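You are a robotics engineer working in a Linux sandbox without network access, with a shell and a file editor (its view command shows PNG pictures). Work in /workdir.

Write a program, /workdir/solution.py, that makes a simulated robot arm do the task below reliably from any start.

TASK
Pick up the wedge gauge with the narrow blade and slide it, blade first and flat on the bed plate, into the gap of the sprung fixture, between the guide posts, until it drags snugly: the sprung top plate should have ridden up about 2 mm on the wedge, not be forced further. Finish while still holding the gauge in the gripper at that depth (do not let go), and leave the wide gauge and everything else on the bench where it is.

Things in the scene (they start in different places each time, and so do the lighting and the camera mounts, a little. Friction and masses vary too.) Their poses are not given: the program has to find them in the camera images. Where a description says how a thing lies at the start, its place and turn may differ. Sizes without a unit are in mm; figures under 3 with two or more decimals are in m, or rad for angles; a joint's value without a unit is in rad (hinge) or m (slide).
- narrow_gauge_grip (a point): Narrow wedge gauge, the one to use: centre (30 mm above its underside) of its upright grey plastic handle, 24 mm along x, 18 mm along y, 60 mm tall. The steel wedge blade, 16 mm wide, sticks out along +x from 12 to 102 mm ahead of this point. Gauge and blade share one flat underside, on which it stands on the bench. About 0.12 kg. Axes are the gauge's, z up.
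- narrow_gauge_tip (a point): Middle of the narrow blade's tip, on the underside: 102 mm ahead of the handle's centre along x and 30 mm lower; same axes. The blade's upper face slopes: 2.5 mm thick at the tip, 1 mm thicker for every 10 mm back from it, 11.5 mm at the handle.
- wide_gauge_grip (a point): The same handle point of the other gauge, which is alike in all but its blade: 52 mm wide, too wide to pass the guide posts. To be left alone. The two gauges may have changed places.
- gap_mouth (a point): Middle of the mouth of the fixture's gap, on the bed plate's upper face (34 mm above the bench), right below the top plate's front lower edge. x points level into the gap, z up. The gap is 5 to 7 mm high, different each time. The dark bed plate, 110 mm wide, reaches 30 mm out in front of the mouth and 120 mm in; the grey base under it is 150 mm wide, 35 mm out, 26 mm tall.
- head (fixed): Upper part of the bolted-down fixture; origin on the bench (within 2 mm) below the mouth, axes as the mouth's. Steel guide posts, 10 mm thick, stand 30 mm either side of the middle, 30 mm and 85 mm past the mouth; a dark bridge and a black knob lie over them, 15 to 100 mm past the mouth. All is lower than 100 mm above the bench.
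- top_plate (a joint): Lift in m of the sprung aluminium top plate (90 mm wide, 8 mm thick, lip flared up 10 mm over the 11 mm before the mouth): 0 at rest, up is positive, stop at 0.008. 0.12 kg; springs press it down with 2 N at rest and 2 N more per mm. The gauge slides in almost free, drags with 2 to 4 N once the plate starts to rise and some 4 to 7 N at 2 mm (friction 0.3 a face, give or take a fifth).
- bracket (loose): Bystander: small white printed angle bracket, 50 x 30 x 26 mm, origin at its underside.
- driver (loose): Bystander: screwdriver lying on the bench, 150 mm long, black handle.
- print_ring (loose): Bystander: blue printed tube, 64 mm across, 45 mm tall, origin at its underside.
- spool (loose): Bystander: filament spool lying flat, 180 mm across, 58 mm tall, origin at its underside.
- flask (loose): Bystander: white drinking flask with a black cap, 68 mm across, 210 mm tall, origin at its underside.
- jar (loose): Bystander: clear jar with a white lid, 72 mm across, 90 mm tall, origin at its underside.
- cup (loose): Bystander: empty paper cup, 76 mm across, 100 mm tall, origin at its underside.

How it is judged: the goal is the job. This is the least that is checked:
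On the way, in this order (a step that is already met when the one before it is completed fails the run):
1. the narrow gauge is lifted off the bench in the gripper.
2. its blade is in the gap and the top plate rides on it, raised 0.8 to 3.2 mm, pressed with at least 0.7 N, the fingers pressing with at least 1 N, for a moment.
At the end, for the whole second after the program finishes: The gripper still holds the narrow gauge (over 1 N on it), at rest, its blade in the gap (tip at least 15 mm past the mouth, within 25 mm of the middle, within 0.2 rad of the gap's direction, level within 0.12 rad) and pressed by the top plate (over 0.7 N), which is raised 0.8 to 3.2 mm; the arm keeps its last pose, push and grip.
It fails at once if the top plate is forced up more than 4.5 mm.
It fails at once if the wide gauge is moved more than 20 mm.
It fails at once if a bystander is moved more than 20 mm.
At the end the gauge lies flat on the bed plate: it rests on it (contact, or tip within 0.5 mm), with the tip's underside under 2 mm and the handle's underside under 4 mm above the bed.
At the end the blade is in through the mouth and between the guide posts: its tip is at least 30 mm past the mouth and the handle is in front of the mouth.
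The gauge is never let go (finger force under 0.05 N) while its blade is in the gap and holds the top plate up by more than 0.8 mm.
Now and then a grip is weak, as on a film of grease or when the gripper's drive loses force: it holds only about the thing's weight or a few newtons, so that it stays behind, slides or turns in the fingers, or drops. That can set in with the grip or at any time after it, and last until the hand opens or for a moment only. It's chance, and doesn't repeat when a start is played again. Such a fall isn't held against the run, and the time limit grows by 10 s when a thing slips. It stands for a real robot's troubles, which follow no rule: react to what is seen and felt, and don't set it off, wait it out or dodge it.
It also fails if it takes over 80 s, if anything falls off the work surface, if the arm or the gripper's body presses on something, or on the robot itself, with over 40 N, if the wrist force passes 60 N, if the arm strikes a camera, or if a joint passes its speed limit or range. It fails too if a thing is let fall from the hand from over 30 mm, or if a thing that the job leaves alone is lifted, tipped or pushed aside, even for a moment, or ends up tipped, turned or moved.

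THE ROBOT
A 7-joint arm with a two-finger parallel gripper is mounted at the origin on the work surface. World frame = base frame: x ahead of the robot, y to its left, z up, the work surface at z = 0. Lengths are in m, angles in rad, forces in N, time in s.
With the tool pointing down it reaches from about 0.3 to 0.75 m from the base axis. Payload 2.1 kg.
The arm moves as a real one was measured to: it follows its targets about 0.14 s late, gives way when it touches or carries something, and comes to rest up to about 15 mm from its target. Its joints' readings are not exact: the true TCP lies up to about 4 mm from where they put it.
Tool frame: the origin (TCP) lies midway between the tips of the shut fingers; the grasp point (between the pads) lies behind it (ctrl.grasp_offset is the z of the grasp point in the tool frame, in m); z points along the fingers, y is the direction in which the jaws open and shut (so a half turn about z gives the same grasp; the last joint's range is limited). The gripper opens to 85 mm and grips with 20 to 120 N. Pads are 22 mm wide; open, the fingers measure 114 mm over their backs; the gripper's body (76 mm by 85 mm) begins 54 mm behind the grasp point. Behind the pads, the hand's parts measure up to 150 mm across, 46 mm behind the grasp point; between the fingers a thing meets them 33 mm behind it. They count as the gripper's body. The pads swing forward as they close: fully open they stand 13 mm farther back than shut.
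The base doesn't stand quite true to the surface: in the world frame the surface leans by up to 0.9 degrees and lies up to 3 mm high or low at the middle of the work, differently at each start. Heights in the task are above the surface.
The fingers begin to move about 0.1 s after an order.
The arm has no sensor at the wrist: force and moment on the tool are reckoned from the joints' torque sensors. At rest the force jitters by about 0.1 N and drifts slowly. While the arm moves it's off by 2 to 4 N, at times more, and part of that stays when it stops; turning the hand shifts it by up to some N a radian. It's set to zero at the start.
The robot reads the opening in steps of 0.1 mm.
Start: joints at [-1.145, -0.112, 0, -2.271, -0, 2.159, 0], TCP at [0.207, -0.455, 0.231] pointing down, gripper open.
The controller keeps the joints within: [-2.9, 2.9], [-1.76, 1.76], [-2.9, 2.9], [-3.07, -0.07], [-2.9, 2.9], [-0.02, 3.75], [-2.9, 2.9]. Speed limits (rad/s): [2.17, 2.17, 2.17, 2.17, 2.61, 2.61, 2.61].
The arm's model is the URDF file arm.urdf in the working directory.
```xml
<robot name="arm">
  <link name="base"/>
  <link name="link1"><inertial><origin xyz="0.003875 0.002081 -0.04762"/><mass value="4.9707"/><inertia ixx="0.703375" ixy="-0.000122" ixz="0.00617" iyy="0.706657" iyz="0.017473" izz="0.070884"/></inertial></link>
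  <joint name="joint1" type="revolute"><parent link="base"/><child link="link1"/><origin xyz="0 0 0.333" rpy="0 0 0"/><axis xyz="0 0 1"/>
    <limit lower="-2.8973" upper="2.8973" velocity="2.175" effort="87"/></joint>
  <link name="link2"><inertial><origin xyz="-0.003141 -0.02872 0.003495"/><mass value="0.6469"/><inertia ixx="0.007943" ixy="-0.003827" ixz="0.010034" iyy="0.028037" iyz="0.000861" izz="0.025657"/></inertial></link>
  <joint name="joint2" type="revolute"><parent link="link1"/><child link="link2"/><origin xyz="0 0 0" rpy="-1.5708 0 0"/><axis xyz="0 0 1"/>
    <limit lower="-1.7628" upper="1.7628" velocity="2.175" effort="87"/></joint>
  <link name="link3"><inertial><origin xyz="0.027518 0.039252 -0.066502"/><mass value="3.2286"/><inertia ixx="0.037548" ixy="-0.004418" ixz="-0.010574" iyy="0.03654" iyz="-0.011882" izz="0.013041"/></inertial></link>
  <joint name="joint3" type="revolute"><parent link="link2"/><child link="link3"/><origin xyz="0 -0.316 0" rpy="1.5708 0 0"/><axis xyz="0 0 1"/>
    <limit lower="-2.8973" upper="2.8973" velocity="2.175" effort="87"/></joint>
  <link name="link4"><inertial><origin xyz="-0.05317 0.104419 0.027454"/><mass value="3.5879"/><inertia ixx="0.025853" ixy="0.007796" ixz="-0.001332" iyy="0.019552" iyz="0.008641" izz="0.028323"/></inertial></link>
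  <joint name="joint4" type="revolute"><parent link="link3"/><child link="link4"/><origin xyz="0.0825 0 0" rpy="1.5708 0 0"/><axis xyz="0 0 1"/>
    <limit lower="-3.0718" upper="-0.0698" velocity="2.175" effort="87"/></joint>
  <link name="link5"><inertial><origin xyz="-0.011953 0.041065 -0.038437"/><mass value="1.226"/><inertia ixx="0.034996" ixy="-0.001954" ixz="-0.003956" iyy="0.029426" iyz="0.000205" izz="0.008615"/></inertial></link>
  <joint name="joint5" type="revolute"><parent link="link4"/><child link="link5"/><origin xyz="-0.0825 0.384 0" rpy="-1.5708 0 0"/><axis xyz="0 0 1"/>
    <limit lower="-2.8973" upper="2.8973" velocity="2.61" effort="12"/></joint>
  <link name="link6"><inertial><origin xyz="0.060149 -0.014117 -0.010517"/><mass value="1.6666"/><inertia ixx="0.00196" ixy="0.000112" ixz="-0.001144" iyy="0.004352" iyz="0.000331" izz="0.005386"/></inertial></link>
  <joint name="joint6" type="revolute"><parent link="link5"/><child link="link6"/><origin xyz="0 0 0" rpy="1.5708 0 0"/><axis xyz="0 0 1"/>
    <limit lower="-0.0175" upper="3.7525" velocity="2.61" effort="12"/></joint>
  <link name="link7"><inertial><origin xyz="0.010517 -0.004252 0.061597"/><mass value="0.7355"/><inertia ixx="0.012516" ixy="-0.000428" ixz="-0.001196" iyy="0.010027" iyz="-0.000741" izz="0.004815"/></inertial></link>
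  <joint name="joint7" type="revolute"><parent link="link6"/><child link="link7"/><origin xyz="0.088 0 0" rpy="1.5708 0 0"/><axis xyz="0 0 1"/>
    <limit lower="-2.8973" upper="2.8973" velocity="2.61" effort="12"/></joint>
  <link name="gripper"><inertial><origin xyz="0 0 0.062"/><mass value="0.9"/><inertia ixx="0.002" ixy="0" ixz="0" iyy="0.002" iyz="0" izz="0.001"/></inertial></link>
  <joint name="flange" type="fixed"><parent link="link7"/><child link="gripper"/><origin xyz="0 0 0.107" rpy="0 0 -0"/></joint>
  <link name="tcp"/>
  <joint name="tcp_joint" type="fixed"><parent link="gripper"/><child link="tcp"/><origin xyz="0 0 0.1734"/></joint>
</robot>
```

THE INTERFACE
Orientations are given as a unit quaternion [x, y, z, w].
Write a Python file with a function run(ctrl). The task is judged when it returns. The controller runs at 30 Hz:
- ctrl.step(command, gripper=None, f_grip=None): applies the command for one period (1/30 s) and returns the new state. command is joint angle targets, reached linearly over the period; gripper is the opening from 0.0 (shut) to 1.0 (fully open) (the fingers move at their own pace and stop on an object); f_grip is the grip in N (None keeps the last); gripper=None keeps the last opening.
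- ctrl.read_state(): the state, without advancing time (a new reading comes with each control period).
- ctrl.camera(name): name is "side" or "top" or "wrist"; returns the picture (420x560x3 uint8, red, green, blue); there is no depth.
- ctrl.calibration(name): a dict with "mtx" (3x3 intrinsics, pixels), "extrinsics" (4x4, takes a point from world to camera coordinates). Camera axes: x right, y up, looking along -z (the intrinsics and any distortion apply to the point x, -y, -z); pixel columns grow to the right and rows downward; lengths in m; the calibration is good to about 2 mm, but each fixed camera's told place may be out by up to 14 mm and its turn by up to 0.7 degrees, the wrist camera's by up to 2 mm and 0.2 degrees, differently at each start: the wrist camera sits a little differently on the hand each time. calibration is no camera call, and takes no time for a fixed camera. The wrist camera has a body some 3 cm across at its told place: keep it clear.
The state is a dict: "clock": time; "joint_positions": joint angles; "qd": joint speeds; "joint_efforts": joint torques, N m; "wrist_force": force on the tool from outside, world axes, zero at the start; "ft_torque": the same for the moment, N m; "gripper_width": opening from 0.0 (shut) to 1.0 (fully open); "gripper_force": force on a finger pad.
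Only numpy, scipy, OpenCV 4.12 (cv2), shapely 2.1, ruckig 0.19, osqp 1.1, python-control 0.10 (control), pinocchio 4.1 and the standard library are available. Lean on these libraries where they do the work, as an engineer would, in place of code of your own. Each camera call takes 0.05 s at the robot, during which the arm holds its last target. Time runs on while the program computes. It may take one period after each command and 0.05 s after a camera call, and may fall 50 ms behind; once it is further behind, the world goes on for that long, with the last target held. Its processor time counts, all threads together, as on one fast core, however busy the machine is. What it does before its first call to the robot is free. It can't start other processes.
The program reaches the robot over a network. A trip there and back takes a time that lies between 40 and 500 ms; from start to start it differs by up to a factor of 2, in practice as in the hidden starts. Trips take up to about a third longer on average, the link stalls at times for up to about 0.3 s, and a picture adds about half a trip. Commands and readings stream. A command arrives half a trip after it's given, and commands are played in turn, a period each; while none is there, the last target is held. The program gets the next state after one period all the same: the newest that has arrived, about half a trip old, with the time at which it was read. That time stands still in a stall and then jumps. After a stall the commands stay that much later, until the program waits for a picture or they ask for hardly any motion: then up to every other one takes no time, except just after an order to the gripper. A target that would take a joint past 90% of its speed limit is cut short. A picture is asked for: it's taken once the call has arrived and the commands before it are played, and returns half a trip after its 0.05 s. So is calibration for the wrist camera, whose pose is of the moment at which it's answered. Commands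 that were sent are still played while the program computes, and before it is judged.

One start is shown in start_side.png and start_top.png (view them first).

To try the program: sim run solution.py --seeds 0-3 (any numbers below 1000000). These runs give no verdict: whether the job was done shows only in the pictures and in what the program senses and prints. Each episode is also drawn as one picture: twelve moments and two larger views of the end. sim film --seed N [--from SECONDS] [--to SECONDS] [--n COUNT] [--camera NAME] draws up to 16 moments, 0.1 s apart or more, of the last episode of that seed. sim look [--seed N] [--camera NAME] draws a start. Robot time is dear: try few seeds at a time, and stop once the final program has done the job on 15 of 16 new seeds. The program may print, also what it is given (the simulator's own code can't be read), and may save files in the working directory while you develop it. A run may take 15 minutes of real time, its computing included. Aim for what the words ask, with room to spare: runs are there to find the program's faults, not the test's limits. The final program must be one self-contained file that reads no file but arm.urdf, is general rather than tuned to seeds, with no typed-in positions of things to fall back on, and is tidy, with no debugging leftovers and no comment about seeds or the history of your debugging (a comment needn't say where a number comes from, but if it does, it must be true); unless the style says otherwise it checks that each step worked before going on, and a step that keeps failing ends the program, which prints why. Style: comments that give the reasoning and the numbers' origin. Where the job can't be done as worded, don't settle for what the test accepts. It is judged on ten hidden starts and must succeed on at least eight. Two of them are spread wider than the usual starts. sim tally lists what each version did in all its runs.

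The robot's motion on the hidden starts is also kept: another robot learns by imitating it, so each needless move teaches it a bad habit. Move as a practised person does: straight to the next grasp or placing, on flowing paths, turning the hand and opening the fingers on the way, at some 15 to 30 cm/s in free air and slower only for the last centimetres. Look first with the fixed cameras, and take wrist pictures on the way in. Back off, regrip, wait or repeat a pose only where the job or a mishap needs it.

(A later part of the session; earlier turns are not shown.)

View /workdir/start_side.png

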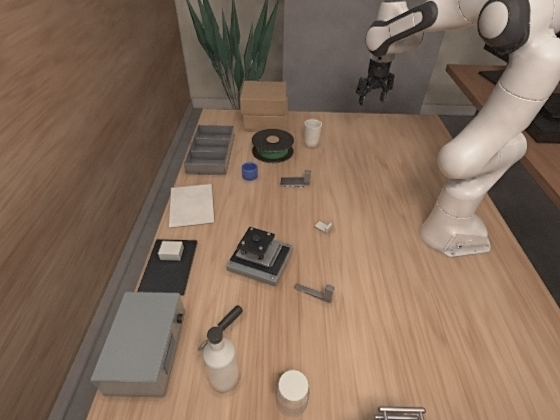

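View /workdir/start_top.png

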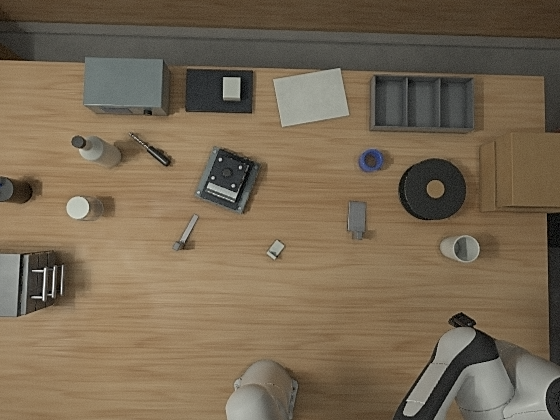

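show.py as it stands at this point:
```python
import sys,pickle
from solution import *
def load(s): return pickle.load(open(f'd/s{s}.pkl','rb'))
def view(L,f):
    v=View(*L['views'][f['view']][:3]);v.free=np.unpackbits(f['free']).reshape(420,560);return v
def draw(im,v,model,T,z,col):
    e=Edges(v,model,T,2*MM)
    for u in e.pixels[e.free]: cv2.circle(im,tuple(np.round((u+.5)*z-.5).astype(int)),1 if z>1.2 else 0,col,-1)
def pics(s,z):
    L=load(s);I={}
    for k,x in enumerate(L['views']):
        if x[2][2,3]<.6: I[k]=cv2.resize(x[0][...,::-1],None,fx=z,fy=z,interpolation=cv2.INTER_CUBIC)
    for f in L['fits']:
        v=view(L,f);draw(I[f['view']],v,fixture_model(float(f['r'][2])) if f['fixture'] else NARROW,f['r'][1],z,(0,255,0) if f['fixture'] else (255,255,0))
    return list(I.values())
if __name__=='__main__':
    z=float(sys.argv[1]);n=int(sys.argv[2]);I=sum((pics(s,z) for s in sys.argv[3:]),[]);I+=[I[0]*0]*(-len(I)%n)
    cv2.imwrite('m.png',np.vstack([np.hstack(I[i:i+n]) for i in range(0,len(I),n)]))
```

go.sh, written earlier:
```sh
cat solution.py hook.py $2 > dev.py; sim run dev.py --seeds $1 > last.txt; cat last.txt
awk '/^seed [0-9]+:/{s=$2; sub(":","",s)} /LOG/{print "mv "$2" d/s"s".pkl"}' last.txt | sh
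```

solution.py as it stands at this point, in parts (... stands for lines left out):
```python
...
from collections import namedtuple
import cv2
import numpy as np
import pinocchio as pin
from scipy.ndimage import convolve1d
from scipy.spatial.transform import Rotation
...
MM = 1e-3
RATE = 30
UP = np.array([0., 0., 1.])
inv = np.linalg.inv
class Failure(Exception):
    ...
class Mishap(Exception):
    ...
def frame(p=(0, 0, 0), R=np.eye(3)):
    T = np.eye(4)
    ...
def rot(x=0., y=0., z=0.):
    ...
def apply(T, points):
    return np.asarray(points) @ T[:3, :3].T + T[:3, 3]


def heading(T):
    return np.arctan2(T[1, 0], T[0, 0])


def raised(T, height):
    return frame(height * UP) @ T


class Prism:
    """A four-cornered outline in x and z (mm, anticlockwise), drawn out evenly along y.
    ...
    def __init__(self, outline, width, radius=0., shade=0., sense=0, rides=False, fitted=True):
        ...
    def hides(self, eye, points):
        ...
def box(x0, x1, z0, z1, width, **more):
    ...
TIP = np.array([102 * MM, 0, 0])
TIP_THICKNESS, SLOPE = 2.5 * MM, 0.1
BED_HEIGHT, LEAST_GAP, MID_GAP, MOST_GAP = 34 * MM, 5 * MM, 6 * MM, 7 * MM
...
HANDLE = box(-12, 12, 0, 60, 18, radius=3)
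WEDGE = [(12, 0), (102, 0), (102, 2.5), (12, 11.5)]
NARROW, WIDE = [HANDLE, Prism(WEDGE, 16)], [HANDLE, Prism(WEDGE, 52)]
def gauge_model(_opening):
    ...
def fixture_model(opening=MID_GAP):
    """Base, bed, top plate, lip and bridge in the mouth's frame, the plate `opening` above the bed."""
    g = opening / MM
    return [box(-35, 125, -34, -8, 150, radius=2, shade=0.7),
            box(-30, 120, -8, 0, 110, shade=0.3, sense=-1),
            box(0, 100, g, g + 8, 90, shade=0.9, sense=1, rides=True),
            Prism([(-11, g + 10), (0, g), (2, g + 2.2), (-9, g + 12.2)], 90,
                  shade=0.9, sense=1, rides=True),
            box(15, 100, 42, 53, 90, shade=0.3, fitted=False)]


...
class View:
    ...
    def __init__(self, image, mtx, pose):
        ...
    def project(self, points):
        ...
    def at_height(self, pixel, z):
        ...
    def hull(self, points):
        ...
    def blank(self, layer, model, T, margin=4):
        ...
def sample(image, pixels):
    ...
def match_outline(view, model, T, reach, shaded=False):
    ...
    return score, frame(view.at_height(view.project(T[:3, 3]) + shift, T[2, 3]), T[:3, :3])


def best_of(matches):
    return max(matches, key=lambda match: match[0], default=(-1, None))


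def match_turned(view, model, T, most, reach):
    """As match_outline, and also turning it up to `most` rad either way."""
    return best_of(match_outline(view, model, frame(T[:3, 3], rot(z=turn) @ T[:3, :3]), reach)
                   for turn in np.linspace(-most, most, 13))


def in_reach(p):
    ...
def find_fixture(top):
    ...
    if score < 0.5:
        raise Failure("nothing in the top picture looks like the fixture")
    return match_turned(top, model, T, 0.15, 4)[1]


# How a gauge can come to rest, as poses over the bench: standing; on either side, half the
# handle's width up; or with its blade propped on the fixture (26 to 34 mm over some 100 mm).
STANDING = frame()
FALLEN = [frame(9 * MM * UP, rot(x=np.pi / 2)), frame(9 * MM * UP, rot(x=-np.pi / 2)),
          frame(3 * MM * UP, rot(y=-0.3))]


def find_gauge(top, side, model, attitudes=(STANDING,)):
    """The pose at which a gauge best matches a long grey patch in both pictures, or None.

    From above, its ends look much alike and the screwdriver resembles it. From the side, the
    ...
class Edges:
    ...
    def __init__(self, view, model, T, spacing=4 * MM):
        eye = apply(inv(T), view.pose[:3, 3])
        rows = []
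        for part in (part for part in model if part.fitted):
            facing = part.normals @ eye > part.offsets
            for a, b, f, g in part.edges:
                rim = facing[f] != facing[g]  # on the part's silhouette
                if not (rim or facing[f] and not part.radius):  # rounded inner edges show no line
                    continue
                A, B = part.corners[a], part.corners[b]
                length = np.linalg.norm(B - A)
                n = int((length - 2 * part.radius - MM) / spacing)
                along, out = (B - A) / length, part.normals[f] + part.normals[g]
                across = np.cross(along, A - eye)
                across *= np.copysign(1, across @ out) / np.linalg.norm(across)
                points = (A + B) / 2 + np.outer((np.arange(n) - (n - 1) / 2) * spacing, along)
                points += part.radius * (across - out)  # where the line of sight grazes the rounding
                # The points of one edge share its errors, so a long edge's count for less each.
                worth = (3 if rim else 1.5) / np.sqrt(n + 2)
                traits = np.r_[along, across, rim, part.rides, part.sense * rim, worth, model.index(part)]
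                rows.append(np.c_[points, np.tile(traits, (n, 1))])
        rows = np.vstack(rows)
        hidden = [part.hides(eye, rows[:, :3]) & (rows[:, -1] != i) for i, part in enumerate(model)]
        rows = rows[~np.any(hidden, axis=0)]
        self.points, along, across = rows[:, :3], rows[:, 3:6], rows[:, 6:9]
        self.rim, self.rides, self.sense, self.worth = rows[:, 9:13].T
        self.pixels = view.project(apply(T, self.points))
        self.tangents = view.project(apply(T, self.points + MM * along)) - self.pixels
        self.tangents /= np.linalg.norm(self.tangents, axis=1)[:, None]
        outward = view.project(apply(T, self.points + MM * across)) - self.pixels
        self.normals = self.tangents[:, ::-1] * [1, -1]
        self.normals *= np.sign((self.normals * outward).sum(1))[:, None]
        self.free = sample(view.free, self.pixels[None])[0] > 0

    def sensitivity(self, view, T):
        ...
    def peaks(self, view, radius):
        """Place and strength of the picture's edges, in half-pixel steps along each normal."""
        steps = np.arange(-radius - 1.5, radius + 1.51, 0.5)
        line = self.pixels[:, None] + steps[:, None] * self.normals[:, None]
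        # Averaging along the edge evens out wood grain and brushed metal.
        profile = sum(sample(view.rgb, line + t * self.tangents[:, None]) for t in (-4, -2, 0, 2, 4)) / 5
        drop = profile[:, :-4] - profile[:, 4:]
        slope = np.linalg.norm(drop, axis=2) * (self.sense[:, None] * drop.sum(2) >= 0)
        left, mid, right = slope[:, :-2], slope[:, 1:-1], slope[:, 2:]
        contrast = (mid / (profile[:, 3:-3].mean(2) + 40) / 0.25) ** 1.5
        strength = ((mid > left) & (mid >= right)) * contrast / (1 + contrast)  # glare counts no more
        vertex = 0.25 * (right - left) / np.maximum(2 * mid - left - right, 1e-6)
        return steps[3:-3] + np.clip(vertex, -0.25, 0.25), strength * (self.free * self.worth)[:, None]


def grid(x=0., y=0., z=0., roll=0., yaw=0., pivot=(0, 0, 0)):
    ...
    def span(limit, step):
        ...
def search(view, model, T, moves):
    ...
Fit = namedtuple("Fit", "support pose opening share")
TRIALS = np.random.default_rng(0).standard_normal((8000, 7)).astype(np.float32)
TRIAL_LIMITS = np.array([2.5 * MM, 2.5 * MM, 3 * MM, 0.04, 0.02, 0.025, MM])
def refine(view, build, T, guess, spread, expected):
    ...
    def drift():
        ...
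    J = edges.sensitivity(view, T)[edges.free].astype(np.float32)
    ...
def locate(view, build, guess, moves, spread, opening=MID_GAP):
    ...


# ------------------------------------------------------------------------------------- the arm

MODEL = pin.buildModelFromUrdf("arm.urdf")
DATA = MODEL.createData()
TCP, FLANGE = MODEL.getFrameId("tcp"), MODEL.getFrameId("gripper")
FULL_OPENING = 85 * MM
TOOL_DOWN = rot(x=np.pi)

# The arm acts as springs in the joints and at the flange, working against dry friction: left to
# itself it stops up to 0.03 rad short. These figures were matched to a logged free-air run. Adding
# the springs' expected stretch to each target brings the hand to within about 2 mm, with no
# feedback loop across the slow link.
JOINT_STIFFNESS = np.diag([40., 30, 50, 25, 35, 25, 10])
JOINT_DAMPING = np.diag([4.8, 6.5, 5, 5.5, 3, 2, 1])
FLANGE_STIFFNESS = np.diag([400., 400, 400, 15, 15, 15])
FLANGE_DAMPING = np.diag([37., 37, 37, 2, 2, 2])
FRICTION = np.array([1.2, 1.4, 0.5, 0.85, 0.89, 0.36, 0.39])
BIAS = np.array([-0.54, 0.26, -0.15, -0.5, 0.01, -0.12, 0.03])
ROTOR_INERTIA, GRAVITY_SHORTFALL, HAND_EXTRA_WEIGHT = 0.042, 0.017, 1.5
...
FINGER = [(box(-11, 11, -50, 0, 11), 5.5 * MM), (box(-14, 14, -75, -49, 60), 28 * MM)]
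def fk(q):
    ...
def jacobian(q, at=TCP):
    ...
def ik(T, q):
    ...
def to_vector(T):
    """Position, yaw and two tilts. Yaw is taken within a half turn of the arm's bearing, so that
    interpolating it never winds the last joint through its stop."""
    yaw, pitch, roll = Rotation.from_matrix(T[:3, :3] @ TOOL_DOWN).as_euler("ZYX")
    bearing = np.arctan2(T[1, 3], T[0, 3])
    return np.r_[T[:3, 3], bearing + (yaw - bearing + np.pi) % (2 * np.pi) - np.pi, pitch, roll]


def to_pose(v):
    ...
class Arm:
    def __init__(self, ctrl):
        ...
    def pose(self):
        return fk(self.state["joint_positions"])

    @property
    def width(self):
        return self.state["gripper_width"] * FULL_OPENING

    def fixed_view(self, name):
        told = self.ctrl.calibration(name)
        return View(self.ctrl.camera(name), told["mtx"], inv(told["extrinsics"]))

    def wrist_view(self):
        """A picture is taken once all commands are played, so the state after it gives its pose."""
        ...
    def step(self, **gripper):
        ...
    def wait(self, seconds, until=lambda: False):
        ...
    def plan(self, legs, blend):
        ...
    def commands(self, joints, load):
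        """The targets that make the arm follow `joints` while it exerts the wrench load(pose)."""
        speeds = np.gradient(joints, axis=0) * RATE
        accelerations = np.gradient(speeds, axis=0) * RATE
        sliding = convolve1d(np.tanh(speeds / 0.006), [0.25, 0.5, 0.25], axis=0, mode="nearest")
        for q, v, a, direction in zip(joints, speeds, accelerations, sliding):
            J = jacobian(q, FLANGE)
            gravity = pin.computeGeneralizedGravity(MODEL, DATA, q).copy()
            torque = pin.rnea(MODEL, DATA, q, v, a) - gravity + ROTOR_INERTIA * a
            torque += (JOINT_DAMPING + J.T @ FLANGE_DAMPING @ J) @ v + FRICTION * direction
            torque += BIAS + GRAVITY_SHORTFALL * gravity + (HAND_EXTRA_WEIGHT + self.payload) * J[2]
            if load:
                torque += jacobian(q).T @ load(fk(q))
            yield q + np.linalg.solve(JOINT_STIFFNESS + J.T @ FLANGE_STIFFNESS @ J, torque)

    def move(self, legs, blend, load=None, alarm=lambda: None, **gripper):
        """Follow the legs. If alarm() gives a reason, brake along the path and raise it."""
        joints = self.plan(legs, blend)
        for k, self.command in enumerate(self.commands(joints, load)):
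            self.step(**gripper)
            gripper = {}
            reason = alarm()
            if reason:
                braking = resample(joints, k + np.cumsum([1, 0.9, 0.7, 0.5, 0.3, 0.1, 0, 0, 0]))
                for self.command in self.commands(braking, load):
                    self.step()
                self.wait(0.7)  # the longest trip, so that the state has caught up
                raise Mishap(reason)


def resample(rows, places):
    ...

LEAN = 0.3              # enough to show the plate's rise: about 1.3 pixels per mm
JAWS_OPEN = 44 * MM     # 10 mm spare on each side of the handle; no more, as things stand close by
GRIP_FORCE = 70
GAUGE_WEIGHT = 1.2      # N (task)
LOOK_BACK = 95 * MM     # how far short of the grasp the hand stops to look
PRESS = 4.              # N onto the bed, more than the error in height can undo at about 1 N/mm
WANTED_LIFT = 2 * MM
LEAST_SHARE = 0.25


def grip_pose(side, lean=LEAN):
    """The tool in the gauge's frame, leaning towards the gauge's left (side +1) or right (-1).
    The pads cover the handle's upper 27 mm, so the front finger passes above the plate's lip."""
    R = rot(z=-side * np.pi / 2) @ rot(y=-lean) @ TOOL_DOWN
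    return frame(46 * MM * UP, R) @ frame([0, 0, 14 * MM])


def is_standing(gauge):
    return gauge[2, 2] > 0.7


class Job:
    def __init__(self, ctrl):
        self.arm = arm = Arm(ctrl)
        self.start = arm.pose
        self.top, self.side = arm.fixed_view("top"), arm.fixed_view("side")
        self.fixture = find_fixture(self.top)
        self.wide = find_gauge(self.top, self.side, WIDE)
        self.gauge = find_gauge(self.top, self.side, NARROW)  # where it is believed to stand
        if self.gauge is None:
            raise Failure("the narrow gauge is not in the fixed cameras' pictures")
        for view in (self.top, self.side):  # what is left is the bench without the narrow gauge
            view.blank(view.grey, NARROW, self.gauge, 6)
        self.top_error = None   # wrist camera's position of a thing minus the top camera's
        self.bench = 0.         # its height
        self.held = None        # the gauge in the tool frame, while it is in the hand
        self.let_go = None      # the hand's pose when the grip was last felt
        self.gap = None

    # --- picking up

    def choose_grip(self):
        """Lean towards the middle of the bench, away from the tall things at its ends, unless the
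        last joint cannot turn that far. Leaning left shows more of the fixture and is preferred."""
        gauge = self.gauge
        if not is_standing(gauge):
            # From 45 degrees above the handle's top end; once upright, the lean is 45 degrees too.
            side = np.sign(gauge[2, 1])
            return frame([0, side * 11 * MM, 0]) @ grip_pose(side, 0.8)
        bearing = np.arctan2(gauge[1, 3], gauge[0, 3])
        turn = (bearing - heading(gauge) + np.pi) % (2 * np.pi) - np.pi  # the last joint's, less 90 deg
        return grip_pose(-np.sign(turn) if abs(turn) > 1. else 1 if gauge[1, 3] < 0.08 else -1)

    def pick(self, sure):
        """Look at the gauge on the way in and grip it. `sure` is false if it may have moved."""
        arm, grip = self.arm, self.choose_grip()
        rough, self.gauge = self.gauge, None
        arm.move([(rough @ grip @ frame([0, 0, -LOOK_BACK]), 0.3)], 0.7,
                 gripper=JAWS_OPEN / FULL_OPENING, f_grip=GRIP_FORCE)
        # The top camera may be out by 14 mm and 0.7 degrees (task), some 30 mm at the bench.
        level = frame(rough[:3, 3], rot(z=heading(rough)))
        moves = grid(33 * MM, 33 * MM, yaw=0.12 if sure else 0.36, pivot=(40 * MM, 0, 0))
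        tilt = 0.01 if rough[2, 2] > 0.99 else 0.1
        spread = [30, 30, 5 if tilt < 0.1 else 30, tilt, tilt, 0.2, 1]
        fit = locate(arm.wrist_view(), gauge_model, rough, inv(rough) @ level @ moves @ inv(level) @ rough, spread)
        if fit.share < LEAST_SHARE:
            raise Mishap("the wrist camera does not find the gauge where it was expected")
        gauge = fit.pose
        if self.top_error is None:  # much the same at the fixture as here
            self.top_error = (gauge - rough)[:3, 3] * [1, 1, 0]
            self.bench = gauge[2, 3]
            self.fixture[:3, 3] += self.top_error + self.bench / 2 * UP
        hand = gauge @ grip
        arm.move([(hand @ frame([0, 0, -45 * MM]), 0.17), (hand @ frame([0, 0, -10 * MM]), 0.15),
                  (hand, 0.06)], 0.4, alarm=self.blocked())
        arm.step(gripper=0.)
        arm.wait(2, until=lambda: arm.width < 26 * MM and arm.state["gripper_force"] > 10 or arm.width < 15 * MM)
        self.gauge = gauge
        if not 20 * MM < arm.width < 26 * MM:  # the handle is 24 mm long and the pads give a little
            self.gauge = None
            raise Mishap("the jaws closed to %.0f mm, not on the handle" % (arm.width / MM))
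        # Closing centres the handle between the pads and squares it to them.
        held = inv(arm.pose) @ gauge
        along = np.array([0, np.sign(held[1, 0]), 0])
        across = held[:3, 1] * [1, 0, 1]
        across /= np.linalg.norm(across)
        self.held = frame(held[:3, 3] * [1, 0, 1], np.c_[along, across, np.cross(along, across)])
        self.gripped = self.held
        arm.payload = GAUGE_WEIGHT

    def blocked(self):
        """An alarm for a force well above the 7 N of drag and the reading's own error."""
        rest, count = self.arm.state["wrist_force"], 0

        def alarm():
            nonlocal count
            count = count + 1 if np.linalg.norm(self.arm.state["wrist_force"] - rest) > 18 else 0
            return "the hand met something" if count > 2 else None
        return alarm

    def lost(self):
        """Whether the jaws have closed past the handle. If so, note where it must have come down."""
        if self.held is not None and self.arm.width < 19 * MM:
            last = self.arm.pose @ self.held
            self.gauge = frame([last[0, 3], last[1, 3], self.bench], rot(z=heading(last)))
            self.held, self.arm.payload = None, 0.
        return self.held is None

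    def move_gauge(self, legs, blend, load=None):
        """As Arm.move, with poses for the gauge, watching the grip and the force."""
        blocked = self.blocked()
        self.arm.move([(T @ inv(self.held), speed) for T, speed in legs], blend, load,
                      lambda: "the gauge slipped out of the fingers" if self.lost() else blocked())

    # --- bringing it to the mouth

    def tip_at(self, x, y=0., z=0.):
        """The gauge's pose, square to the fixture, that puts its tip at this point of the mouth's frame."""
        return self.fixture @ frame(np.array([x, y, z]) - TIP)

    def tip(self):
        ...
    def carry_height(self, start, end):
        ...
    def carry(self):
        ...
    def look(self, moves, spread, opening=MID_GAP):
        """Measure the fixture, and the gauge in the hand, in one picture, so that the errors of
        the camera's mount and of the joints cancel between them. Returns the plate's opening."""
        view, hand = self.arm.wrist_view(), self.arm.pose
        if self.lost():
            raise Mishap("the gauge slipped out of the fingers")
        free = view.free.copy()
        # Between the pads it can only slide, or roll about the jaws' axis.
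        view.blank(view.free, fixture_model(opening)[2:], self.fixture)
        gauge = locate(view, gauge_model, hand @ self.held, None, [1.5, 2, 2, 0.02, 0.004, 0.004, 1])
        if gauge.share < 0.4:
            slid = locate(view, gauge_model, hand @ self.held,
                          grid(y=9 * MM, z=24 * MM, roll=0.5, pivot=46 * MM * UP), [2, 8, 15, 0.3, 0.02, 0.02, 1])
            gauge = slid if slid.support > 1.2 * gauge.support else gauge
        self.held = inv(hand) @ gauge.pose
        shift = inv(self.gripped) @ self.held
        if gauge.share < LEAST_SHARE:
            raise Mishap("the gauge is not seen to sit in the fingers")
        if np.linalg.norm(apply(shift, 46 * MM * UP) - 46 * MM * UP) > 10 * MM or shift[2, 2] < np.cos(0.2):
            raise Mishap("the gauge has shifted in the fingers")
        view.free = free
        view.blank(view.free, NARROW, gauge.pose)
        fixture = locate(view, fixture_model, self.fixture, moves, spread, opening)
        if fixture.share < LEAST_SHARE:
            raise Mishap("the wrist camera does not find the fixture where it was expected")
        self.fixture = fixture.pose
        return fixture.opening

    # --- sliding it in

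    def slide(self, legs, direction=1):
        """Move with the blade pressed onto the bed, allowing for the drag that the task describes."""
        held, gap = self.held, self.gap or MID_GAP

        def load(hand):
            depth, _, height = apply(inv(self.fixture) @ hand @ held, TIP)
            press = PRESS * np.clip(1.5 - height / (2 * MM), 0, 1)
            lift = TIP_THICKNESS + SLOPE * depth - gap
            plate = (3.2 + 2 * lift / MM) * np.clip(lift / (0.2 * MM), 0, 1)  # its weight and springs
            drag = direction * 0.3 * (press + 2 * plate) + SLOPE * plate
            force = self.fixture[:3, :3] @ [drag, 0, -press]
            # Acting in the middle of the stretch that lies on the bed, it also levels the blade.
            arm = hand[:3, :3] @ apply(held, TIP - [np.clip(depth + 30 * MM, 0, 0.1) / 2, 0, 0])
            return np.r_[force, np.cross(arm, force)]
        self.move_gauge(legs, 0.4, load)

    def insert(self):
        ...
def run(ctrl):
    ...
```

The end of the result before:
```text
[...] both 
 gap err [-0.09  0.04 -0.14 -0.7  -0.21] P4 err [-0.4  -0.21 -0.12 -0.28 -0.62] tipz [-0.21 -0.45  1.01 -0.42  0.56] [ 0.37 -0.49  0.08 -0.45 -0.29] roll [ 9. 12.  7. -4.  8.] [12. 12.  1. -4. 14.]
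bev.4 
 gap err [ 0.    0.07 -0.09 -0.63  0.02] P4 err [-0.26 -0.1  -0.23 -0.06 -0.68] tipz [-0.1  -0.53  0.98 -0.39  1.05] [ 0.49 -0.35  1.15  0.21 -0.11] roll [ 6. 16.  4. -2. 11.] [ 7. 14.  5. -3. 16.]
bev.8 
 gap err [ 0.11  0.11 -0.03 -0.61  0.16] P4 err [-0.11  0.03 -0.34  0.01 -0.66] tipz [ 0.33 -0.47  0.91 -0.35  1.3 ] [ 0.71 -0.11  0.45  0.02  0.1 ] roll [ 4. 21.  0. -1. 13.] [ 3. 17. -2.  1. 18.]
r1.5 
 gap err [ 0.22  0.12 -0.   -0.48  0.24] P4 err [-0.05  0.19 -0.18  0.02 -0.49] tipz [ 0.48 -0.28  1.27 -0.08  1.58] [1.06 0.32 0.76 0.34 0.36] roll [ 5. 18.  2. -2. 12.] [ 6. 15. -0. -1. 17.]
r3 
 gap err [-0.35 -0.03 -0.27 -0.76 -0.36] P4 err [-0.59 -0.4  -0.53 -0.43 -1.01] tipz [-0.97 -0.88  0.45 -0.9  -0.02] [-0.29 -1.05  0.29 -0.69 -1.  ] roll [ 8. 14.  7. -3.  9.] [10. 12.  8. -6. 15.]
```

```bash
cd /workdir; python3 - <<'E'
s=open('solution.py').read()
def rep(a,b):
    global s
    assert a in s,a
    s=s.replace(a,b)
rep("+ 40) / 0.25)","+ 40) / 0.15)")
rep('''                # The points of one edge share its errors, so a long edge's count for less each.
                worth = (3 if rim else 1.5)''','''                # The points of one edge share its errors, so a long edge's count for less each.
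                # Inner edges count for little, as highlights on their bevels shift them.
                worth = (3 if rim else 0.75)''')
rep("facing[f] and not part.radius):  # rounded inner edges show no line","facing[f] and part.radius < MM):  # well rounded inner edges show no line")
rep("110, shade=0.3, sense=-1","110, radius=0.4, shade=0.3, sense=-1");rep("shade=0.9, sense=1","radius=0.4, shade=0.9, sense=1")
rep("jacobian(q).T @ load(fk(q))","jacobian(q).T @ load(fk(q), jacobian(q)[:3] @ v)")
rep("while it exerts the wrench load(pose).","and exert load(pose, velocity).")
rep('''def match_turned(view, model, T, most, reach):''','''def match_turned(view, model, T, most, reach, shaded=False):''')
rep("@ T[:3, :3]), reach)\n","@ T[:3, :3]), reach, shaded)\n")
a=s.index("    def pick(self");b=s.index("    # --- bringing it")
s=s[:a]+'''    def sight(self, guesses, yaw_doubt):
        """Move to where the hand looks down its line of approach, and find the gauge from there."""
        arm, hand = self.arm, self.arm.pose
        legs = [(guesses[0] @ choose_grip(guesses[0]) @ frame([0, 0, -LOOK_BACK]), 0.3)]
        if hand[2, 3] < CLEAR_HEIGHT:
            legs.insert(0, (raised(hand, CLEAR_HEIGHT - hand[2, 3]), 0.2))
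        arm.move(legs, 0.7, gripper=JAWS_OPEN / FULL_OPENING, f_grip=GRIP_FORCE)
        view, fits = arm.wrist_view(), []
        # The top camera may be out by 14 mm and 0.7 degrees (task), some 30 mm at the bench.
        moves = grid(33 * MM, 33 * MM, yaw=yaw_doubt, pivot=(40 * MM, 0, 0))
        for guess in guesses:
            attitude = inv(levelled(guess)) @ guess
            spread = [30, 30, 5, 0.01, 0.01, 0.2, 1] if guess[2, 2] > 0.99 else [30, 30, 30, 0.1, 0.2, 0.2, 1]
            fits.append(locate(view, gauge_model, guess, inv(attitude) @ moves @ attitude, spread))
        fit = best_of(fits)
        if fit.share < LEAST_SHARE:
            raise Mishap("the wrist camera does not find the gauge where it was expected")
        return fit.pose

    def pick(self):
        """Look at the gauge on the way in, grip it, and check the grip."""
        arm = self.arm
        guesses, self.guesses = self.guesses, []
        gauge = self.sight(guesses, 0.12 if len(guesses) == 1 else 0.36)
        if is_standing(gauge) != is_standing(guesses[0]):  # it needs another line of approach
            gauge = self.sight([gauge], 0.12)
        if self.top_error is None:  # much the same at the fixture as here
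            self.top_error = (gauge - guesses[0])[:3, 3] * [1, 1, 0]
            self.bench = gauge[2, 3]
            self.fixture[:3, 3] += self.top_error + self.bench / 2 * UP
        hand = gauge @ choose_grip(gauge)
        arm.move([(hand @ frame([0, 0, -45 * MM]), 0.17), (hand @ frame([0, 0, -10 * MM]), 0.15),
                  (hand, 0.06)], 0.4)
        arm.step(gripper=0.)
        arm.wait(2, until=lambda: arm.width < 26 * MM and arm.grip > SLACK or arm.width < 15 * MM)
        if not 20 * MM < arm.width < 26 * MM:  # the handle is 24 mm long and the pads give a little
            raise Mishap("the jaws closed to %.0f mm, not on the handle" % (arm.width / MM))
        # Closing centres the handle between the pads and squares it to them.
        held = inv(arm.pose) @ gauge
        along = np.array([0, np.sign(held[1, 0]), 0])
        across = held[:3, 1] * [1, 0, 1]
        across /= np.linalg.norm(across)
        self.held = frame(held[:3, 3] * [1, 0, 1], np.c_[along, across, np.cross(along, across)])
        self.as_gripped, arm.payload = self.held, GAUGE_WEIGHT
        if not is_standing(gauge):
            raise Mishap("the gauge lay on its side and has to be stood up")

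    def dropped(self):
        """Whether the jaws have closed past the handle. If so, note where it must have come down."""
        if self.held is not None and self.arm.width < 19 * MM:
            below = levelled(self.arm.pose @ self.held)
            below[2, 3] = self.bench
            self.guesses = [below @ attitude for attitude in ATTITUDES]
            self.held, self.arm.payload = None, 0.
        return "the gauge slipped out of the fingers" if self.held is None else None

    def move_gauge(self, legs, blend, load=None):
        """As Arm.move, with poses for the gauge, watching the grip."""
        self.arm.move([(T @ inv(self.held), speed) for T, speed in legs], blend, load, self.dropped)

'''+s[b:]
a=s.index("    def choose_grip");b=s.index("    def sight")
s=s[:a]+s[b:]
rep('''class Job:
''','''def choose_grip(gauge):
    """Lean towards the middle of the bench, away from the tall things at its ends, unless the last
    joint cannot turn that far. Near the middle lean left, which shows more of the fixture."""
    if not is_standing(gauge):
        # Come in 45 degrees above the handle's top end, with the pads just clear of the bench.
        # Standing the gauge up then leaves the hand leaning 45 degrees the other way.
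        side = np.sign(gauge[2, 1])
        return frame([0, side * 12 * MM, 0]) @ grip_pose(side, np.pi / 4)
    turn = wrap(np.arctan2(gauge[1, 3], gauge[0, 3]) - heading(gauge))
    if abs(turn) > 1:  # the last joint stands at about turn + side * 90 degrees
        return grip_pose(-np.sign(turn))
    return grip_pose(1 if gauge[1, 3] < 0.08 else -1)


class Job:
''')
rep('''def raised(T''','''def wrap(angle):
    return (angle + np.pi) % (2 * np.pi) - np.pi


def levelled(T):
    return frame(T[:3, 3], rot(z=heading(T)))


def raised(T''')
rep("(yaw - bearing + np.pi) % (2 * np.pi) - np.pi","wrap(yaw - bearing)")
rep('''STANDING = frame()
FALLEN = [frame(9 * MM * UP, rot(x=np.pi / 2)), frame(9 * MM * UP, rot(x=-np.pi / 2)),
          frame(3 * MM * UP, rot(y=-0.3))]''','''STANDING = frame()
ATTITUDES = [STANDING, frame(9 * MM * UP, rot(x=np.pi / 2)), frame(9 * MM * UP, rot(x=-np.pi / 2)),
             frame(3 * MM * UP, rot(y=-0.3))]''')
a=s.index("        self.gauge = find_gauge(self.top");b=s.index("    # --- picking up")
s=s[:a]+'''        gauge = find_gauge(self.top, self.side, NARROW)
        if gauge is None:
            raise Failure("the narrow gauge is not in the fixed cameras' pictures")
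        for view in (self.top, self.side):  # what is left is the bench without the narrow gauge
            view.blank(view.grey, NARROW, gauge, 6)
        self.guesses = [gauge]  # where it may be, while it is not in the hand
        self.held = None        # its pose in the tool frame, while it is
        self.as_gripped = None  # the same, at the moment the jaws closed
        self.top_error = None   # the wrist camera's position of a thing less the top camera's
        self.bench = 0.         # the height of the bench
        self.gap = MID_GAP

'''+s[b:]
rep('''        if self.lost():
            raise Mishap("the gauge slipped out of the fingers")
''','''        if self.dropped():
            raise Mishap(self.dropped())
        if self.arm.grip < SLACK:
            raise Mishap("the grip has gone slack")
''')
rep("inv(self.gripped)","inv(self.as_gripped)")
rep('''        if np.linalg.norm(apply(shift, 46 * MM * UP) - 46 * MM * UP) > 10 * MM or''','''        # Up to half the pads' overlap, a shift is simply allowed for.
        if np.linalg.norm(apply(shift, GRIP_POINT) - GRIP_POINT) > 13 * MM or''')
rep("pivot=46 * MM * UP","pivot=GRIP_POINT");rep("frame(46 * MM * UP, R)","frame(GRIP_POINT, R)")
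rep("LEAST_SHARE = 0.25\n",'''SLACK = 5.              # N of grip, below which the drag could prise the jaws open
CLEAR_HEIGHT = 0.105    # fingertips above the fixture and the cup (task)
GRIP_POINT = 46 * MM * UP  # the middle of the part of the handle that the pads cover
LEAST_SHARE = 0.3
ATTEMPTS = 4
''')
a=s.index("    def slide(")
s=s[:a]+'''    def slide(self, legs):
        """Move with the blade pressed onto the bed, allowing for the drag that the task describes."""
        held = self.held

        def load(hand, velocity):
            depth, _, height = apply(inv(self.fixture) @ hand @ held, TIP)
            press = PRESS * np.clip(1.1 - height / (2.5 * MM), 0, 1)
            lift = TIP_THICKNESS + SLOPE * depth - self.gap
            plate = (3.2 + 2 * lift / MM) * np.clip(lift / (0.2 * MM), 0, 1)  # its weight and springs
            # The push against friction fades as the move ends, so that the gauge cannot creep on.
            sliding = np.tanh(velocity @ self.fixture[:3, 0] / 0.002)
            force = self.fixture[:3, :3] @ [sliding * 0.3 * (press + 2 * plate) + SLOPE * plate, 0, -press]
            # Acting in the middle of the stretch that lies on the bed, it also levels the blade.
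            lever = hand[:3, :3] @ apply(held, TIP - [np.clip(depth + 30 * MM, 0, 0.1) / 2, 0, 0])
            return np.r_[force, np.cross(lever, force)]

        self.move_gauge(legs, 0.4, load)

    def enter(self):
        """Line up, lay the blade on the bed and run it in as far as it is sure to go freely.
        Returns the top plate's opening as seen at rest."""
        self.look(grid(24 * MM, 18 * MM, 8 * MM, yaw=0.06), [20, 20, 5, 0.008, 0.008, 0.1, 1])
        # That picture shows too little of the fixture to tell its slight tilt.
        self.fixture = levelled(self.fixture)
        free_depth = (LEAST_GAP - TIP_THICKNESS) / SLOPE
        self.slide([(self.tip_at(max(self.tip()[0], -9 * MM), z=3 * MM), 0.07),
                    (self.tip_at(4 * MM), 0.045), (self.tip_at(free_depth), 0.05)])
        at_rest = self.look(grid(3 * MM, 6 * MM, 4 * MM), [5, 5, 5, 0.015, 0.01, 0.02, 1])
        depth, off_middle, _ = self.tip()
        # The posts leave 17 mm on either side of the blade.
        if abs(depth - free_depth) > 10 * MM or abs(off_middle) > 10 * MM:
            raise Mishap("the blade did not run into the gap")
        self.gap = np.clip(at_rest, LEAST_GAP, MOST_GAP)
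        return at_rest

    def seat(self, at_rest):
        """Push on until the plate is seen to have risen by about 2 mm, and return that rise."""
        depth = planned = (self.gap + WANTED_LIFT + SINK - TIP_THICKNESS) / SLOPE
        for _ in range(3):
            self.slide([(self.tip_at(depth, z=min(self.tip()[2], 0)), 0.025)])
            # The fixture is held to its last pose, so that both openings share their errors.
            opening = self.look(None, [0.7, 0.7, 0.7, 0.003, 0.003, 0.004, 1.5], at_rest + WANTED_LIFT)
            reached, _, height = self.tip()
            # The rise is known twice over: from the plate's edges, and from the wedge's depth.
            lift = (opening - at_rest + WANTED_LIFT + SLOPE * (reached - planned)) / 2
            if abs(lift - WANTED_LIFT) < 0.5 * MM and height < 2 * MM:
                return lift
            # The limit keeps a wrong measurement from forcing the plate.
            depth = np.clip(reached + (WANTED_LIFT - lift) / SLOPE, planned - 6 * MM, planned + 6 * MM)
        raise Failure("the blade will not seat: plate up %.1f mm, tip %.1f mm above the bed"
                      % (lift / MM, height / MM))

    # --- after a mishap

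    def free_spot(self):
        """The nearest pose, well in front of the mouth, with room for the gauge, hand and camera."""
        room = cv2.distanceTransform((self.top.grey < 0.35).astype(np.uint8), cv2.DIST_L2, 3)
        camera = apply(inv(self.held), self.arm.camera[:3, 3]) * [1, 1, 0]
        points, needed = [[0, 0, 0], TIP / 2, TIP, camera], np.array([60, 35, 35, 50]) * MM

        def merit(T):
            pixels = self.top.project(apply(T, points) - self.top_error)
            spare = min((sample(room, pixels[None])[0] / self.top.per_metre - needed).min(),
                        -40 * MM - apply(inv(self.fixture) @ T, TIP)[0], 0)
            return 20 * spare - np.linalg.norm((T - self.arm.pose)[:2, 3])

        return max((frame([x, y, self.bench]) for x in np.linspace(0.33, 0.53, 11)
                    for y in np.linspace(-0.3, 0.3, 31)), key=merit)

    def set_down(self):
        """Draw the blade out if it is in the gap, and stand the gauge on a free part of the bench."""
        depth, off_middle, height = self.tip()
        if depth > -12 * MM and abs(off_middle) < 50 * MM and height < 20 * MM:
            self.slide([(self.tip_at(-8 * MM, z=min(height, 0)), 0.05), (self.tip_at(-22 * MM, z=8 * MM), 0.05)])
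            self.arm.wait(0.7)
        start, spot = self.arm.pose @ self.held, self.free_spot()
        height = self.carry_height(start, spot)
        # It aims 3 mm too low, as the bench's height is known no better and the arm gives way.
        self.move_gauge([(raised(start, height - start[2, 3]), 0.15), (raised(spot, height - self.bench), 0.2),
                         (raised(spot, 10 * MM), 0.15), (raised(spot, -3 * MM), 0.04)], 0.5)
        self.release()
        self.guesses = [spot]

    def release(self):
        self.arm.step(gripper=JAWS_OPEN / FULL_OPENING)
        self.arm.wait(1.5, until=lambda: self.arm.width > JAWS_OPEN - 5 * MM)
        self.held, self.arm.payload = None, 0.

    def survey(self):
        """Clear the fixed cameras' view, and find the gauge as what is new in their pictures."""
        self.release()
        hand = self.arm.pose
        self.arm.move([(raised(hand, max(0.15 - hand[2, 3], 0)), 0.2), (self.start, 0.3)], 0.7)
        top, side = self.arm.fixed_view("top"), self.arm.fixed_view("side")
        for view, before in ((top, self.top), (side, self.side)):
            view.grey = np.maximum(view.grey - before.grey, 0)
        gauge = find_gauge(top, side, NARROW, ATTITUDES)
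        if gauge is None:
            raise Failure("the gauge cannot be found again")
        if self.top_error is not None:
            gauge = frame(self.top_error + self.bench * UP) @ gauge
        self.guesses = [gauge]

    def do(self):
        for _ in range(ATTEMPTS):
            try:
                if self.held is not None:
                    self.set_down()
                if not self.guesses:
                    self.survey()
                self.pick()
                self.carry()
                return self.seat(self.enter())
            except Mishap as mishap:
                print("Mishap:", mishap)
        raise Failure("still no success after %d attempts" % ATTEMPTS)


def run(ctrl):
    try:
        job = Job(ctrl)
        lift = job.do()
        print("Done: gap %.1f mm, blade %.0f mm in, top plate up %.1f mm."
              % (job.gap / MM, job.tip()[0] / MM, lift / MM))
    except Failure as failure:
        print("Stopped:", failure)
'''
rep("WANTED_LIFT = 2 * MM\n","WANTED_LIFT = 2 * MM\nSINK = 0.2 * MM         # under load the plate was seen to stand this much lower than the wedge is thick\n")
rep('''    def fixed_view''','''    @property
    def grip(self):
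        return self.state["gripper_force"]

    def fixed_view''')
rep('''        """Follow the legs. If alarm() gives a reason, brake along the path and raise it."""
        joints = self.plan(legs, blend)
''','''        """Follow the legs. If the hand is blocked or alarm() gives a reason, brake and raise it."""
        joints, blocked = self.plan(legs, blend), 0
''')
rep('''            reason = alarm()
''','''            blocked = blocked + 1 if np.linalg.norm(self.state["wrist_force"]) > BLOCKED_FORCE else 0
            reason = alarm() or ("the hand met something" if blocked > 3 else None)
''')
rep("FULL_OPENING = 85 * MM\n","FULL_OPENING = 85 * MM\nBLOCKED_FORCE = 22.  # N: the 7 N of drag, the press on the bed and the reading's error stay below it\n")
rep("ATTEMPTS = 4","ATTEMPTS = 5")
open('solution.py','w').write(s)
E
cat > co.py <<'E'
from show import *
import solution as S
np.set_printoptions(precision=1,suppress=True)
for s in sys.argv[1:]:
    L=load(s)
    if 'looks' not in L or len(L['looks'])<2:continue
    top=View(*L['views'][0][:3]);f=L['fits'][0];e=(f['r'][1]-f['guess'])[:3,3]*[1,1,0];F=L['looks'][1][1];T=find_fixture(top);o=[]
    for sh in (0,1):
        X=match_turned(top,fixture_model(),T,.15,6,sh)[1];X[:3,3]+=e;d=inv(F)@X;o+=[d[:2,3]*1e3,round(heading(d)*1e3)]
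    print(s,o)
E
python3 co.py 0 2 3 4 5; sh go.sh 1,6-10
```

```text
0 [array([2.2, 2.6]), -17, array([4. , 0.2]), 33]
2 [array([-3.7, -7.1]), 18, array([-1.9, -9.7]), 68]
3 [array([1., 1.]), 15, array([1.1, 2. ]), -10]
4 [array([-8.7, -3.6]), 16, array([-5.5, -3.7]), 66]
5 [array([-12.7,  -4.5]), 27, array([-8.8, -4. ]), 2]
seed 1: ran (14.83 s, 0.93 s of it while the program computed)
  peaks (forces smoothed over 0.04 s; joint_speed as a share of its limit): {'wrist_N': 5.93, 'joint_speed': 0.57}
  printed:
      G 2 share 0.58 moved [ -0.9 -19.1   1. ] [  0.  10. -20.] 
      G 3 share 0.59 moved [-2.1 -0.3  1.4] [-10.   1.   8.] 
      F 3 share 0.57 moved [ 2.4 -2.2 -2.6] [ 0.  6. 13.] open 6.73
        tip [-21.8   2.7  15.3] [-9. -6. -6.] F [0.2 0.9 1.4] grip 69
      G 4 share 0.63 moved [-0.1 -0.8 -1. ] [11.  1.  0.] 
      F 4 share 0.51 moved [-1.1  1.3  3. ] [12. 11.  6.] open 5.88
        tip [26.9 -3.9 -1. ] [ -3. -13.  -6.] F [-0.8  1.5  5.9] grip 69
      G 5 share 0.69 moved [-0.1 -0.4 -0.5] [ 8.  0. -0.] 
      F 5 share 0.49 moved [ 0.5 -0.8 -1.4] [-8. -1. -1.] open 7.88
        tip [56.4 -0.6 -0.6] [14.  2.  3.] F [-1.3  1.5  2.7] grip 69
    Done: gap 5.9 mm, blade 56 mm in, top plate up 2.0 mm.
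    LOG d/r_62958936.pkl
seed 6: ran (14.68 s, 0.88 s of it while the program computed)
  peaks (forces smoothed over 0.04 s; joint_speed as a share of its limit): {'wrist_N': 5.61, 'joint_speed': 0.7}
  printed:
      G 2 share 0.61 moved [-1.5 10.8  1.4] [ -2.   9. -50.] 
      G 3 share 0.59 moved [-0.2  1.6  3.4] [-17.  -1.   4.] 
      F 3 share 0.51 moved [ 3.2 -5.4  1.1] [ -1.   6. -12.] open 6.20
        tip [-20.1   6.6  13.1] [-15.  -7.  15.] F [-0.7 -1.4 -0.7] grip 25
      G 4 share 0.58 moved [ 0.1 -3.1  2.8] [-8.  2.  3.] 
      F 4 share 0.48 moved [-0.6  0.5  1.2] [-4.  6.  1.] open 6.32
        tip [26.8 -4.2  0.1] [-3. -4.  1.] F [-1.4 -0.8  2.5] grip 25
      G 5 share 0.66 moved [-0.2 -1.   1.8] [9. 0. 1.] 
      F 5 share 0.65 moved [-0.1  0.1  0.6] [-4.  5.  2.] open 8.56
        tip [60.5 -0.8 -0.9] [12. -2. -0.] F [-0.7 -1.9 -0.2] grip 25
    Done: gap 6.3 mm, blade 60 mm in, top plate up 2.1 mm.
    LOG d/r_cba85a33.pkl
seed 7: ran (2.69 s, 0.38 s of it while the program computed)
  peaks (forces smoothed over 0.04 s; joint_speed as a share of its limit): {'wrist_N': 0.04, 'joint_speed': 0.0}
  printed:
    Stopped: the hand cannot reach [ 0.295 -0.1    0.179] as it must be turned
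    LOG d/r_f1d1be82.pkl
seed 8: ran (14.92 s, 0.95 s of it while the program computed)
  peaks (forces smoothed over 0.04 s; joint_speed as a share of its limit): {'wrist_N': 9.52, 'joint_speed': 0.68}
  printed:
      G 2 share 0.55 moved [-5.7 13.  -1.2] [ -1.   4. -52.] 
      G 3 share 0.69 moved [-1.   0.5  2.5] [-23.   0.   3.] 
      F 3 share 0.56 moved [-3.3 -5.2 -1.7] [-2.  1.  1.] open 5.96
        tip [-14.2   5.5  16. ] [-20.  -2.   2.] F [-0.1  1.8 -0.7] grip 68
      G 4 share 0.66 moved [ 0.  -0.2  0.1] [-6.  1.  3.] 
      F 4 share 0.50 moved [-0.4  0.2 -0.2] [-6.  2.  0.] open 6.38
        tip [25.9 -3.1  2.4] [-0. -3.  0.] F [-2.4  1.   4.7] grip 69
      G 5 share 0.76 moved [-0.6 -0.9 -1.2] [16.  1.  1.] 
      F 5 share 0.56 moved [ 0.  -0.  -0.3] [-2. -2.  2.] open 8.89
        tip [57.4 -4.5  1.2] [14.  8. -3.] F [-3.1  2.2  2.5] grip 69
    Done: gap 6.4 mm, blade 57 mm in, top plate up 2.1 mm.
    LOG d/r_92ea357b.pkl
seed 9: ran (14.79 s, 0.87 s of it while the program computed)
  peaks (forces smoothed over 0.04 s; joint_speed as a share of its limit): {'wrist_N': 6.96, 'joint_speed': 0.62}
  printed:
      G 2 share 0.58 moved [-12.   -6.4  -2.5] [ 17.  -5. -12.] 
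      G 3 share 0.57 moved [0.  1.7 4.5] [-27.  -2.   3.] 
      F 3 share 0.54 moved [-1.3 -1.3 -1.3] [-3.  2. 20.] open 6.74
        tip [-16.    3.6  18. ] [-23.  -5. -17.] F [-1.1 -1.4 -2.7] grip 68
      G 4 share 0.41 moved [ 0.1  0.1 -5.9] [-0.  3.  2.] 
      F 4 share 0.55 moved [-0.4  0.3  0.1] [-1. 11.  2.] open 6.88
        tip [26.8 -1.8  1.1] [ -3. -14.  -1.] F [-3.4 -0.8  5.1] grip 74
      G 5 share 0.54 moved [-0.2 -0.9 -1.4] [19. -0. -2.] 
      F 5 share 0.52 moved [ 0.3 -0.1 -0.2] [-1. -3.  1.] open 9.19
        tip [65.2 -1.6 -0.5] [20.  3. -2.] F [-2.6 -1.9  1.9] grip 74
    Done: gap 6.9 mm, blade 65 mm in, top plate up 2.1 mm.
    LOG d/r_8998560c.pkl
seed 10: ran (15.31 s, 0.81 s of it while the program computed)
  peaks (forces smoothed over 0.04 s; joint_speed as a share of its limit): {'wrist_N': 8.35, 'joint_speed': 0.57}
  printed:
      G 2 share 0.60 moved [-1.2 -2.5  0.2] [ 3. 14.  6.] 
      G 3 share 0.59 moved [-1.6 -0.9  0.3] [-6. -0.  4.] 
      F 3 share 0.53 moved [-2.4  0.2 -0.7] [5. 9. 7.] open 6.07
        tip [-15.8  -0.2  11.9] [ -8. -10.  -3.] F [-1.7  0.2  0.1] grip 70
      G 4 share 0.59 moved [-0.3 -1.  -1.1] [12.  1. -0.] 
      F 4 share 0.51 moved [-0.1 -0.2 -0.4] [-2.  9.  0.] open 6.62
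        tip [25.7 -1.5  1. ] [ 14. -10.  -1.] F [-2.3  0.3  4.5] grip 70
      G 5 share 0.70 moved [-0.2 -0.4 -0.9] [19.  1.  1.] 
      F 5 share 0.58 moved [-0.2  0.1  0.4] [-1.  3.  2.] open 8.87
        tip [61.3 -2.2 -0.5] [15.  3.  2.] F [-4.1  1.7  3.1] grip 70
    Done: gap 6.6 mm, blade 61 mm in, top plate up 2.0 mm.
    LOG d/r_f71541a7.pkl
seed 1 drawn, picture: /workdir/pics/film_16_1.png
seed 6 drawn, picture: /workdir/pics/film_16_6.png
seed 8 drawn, picture: /workdir/pics/film_16_8.png
seed 9 drawn, picture: /workdir/pics/film_16_9.png
seed 10 drawn, picture: /workdir/pics/film_16_10.png
6 run
```

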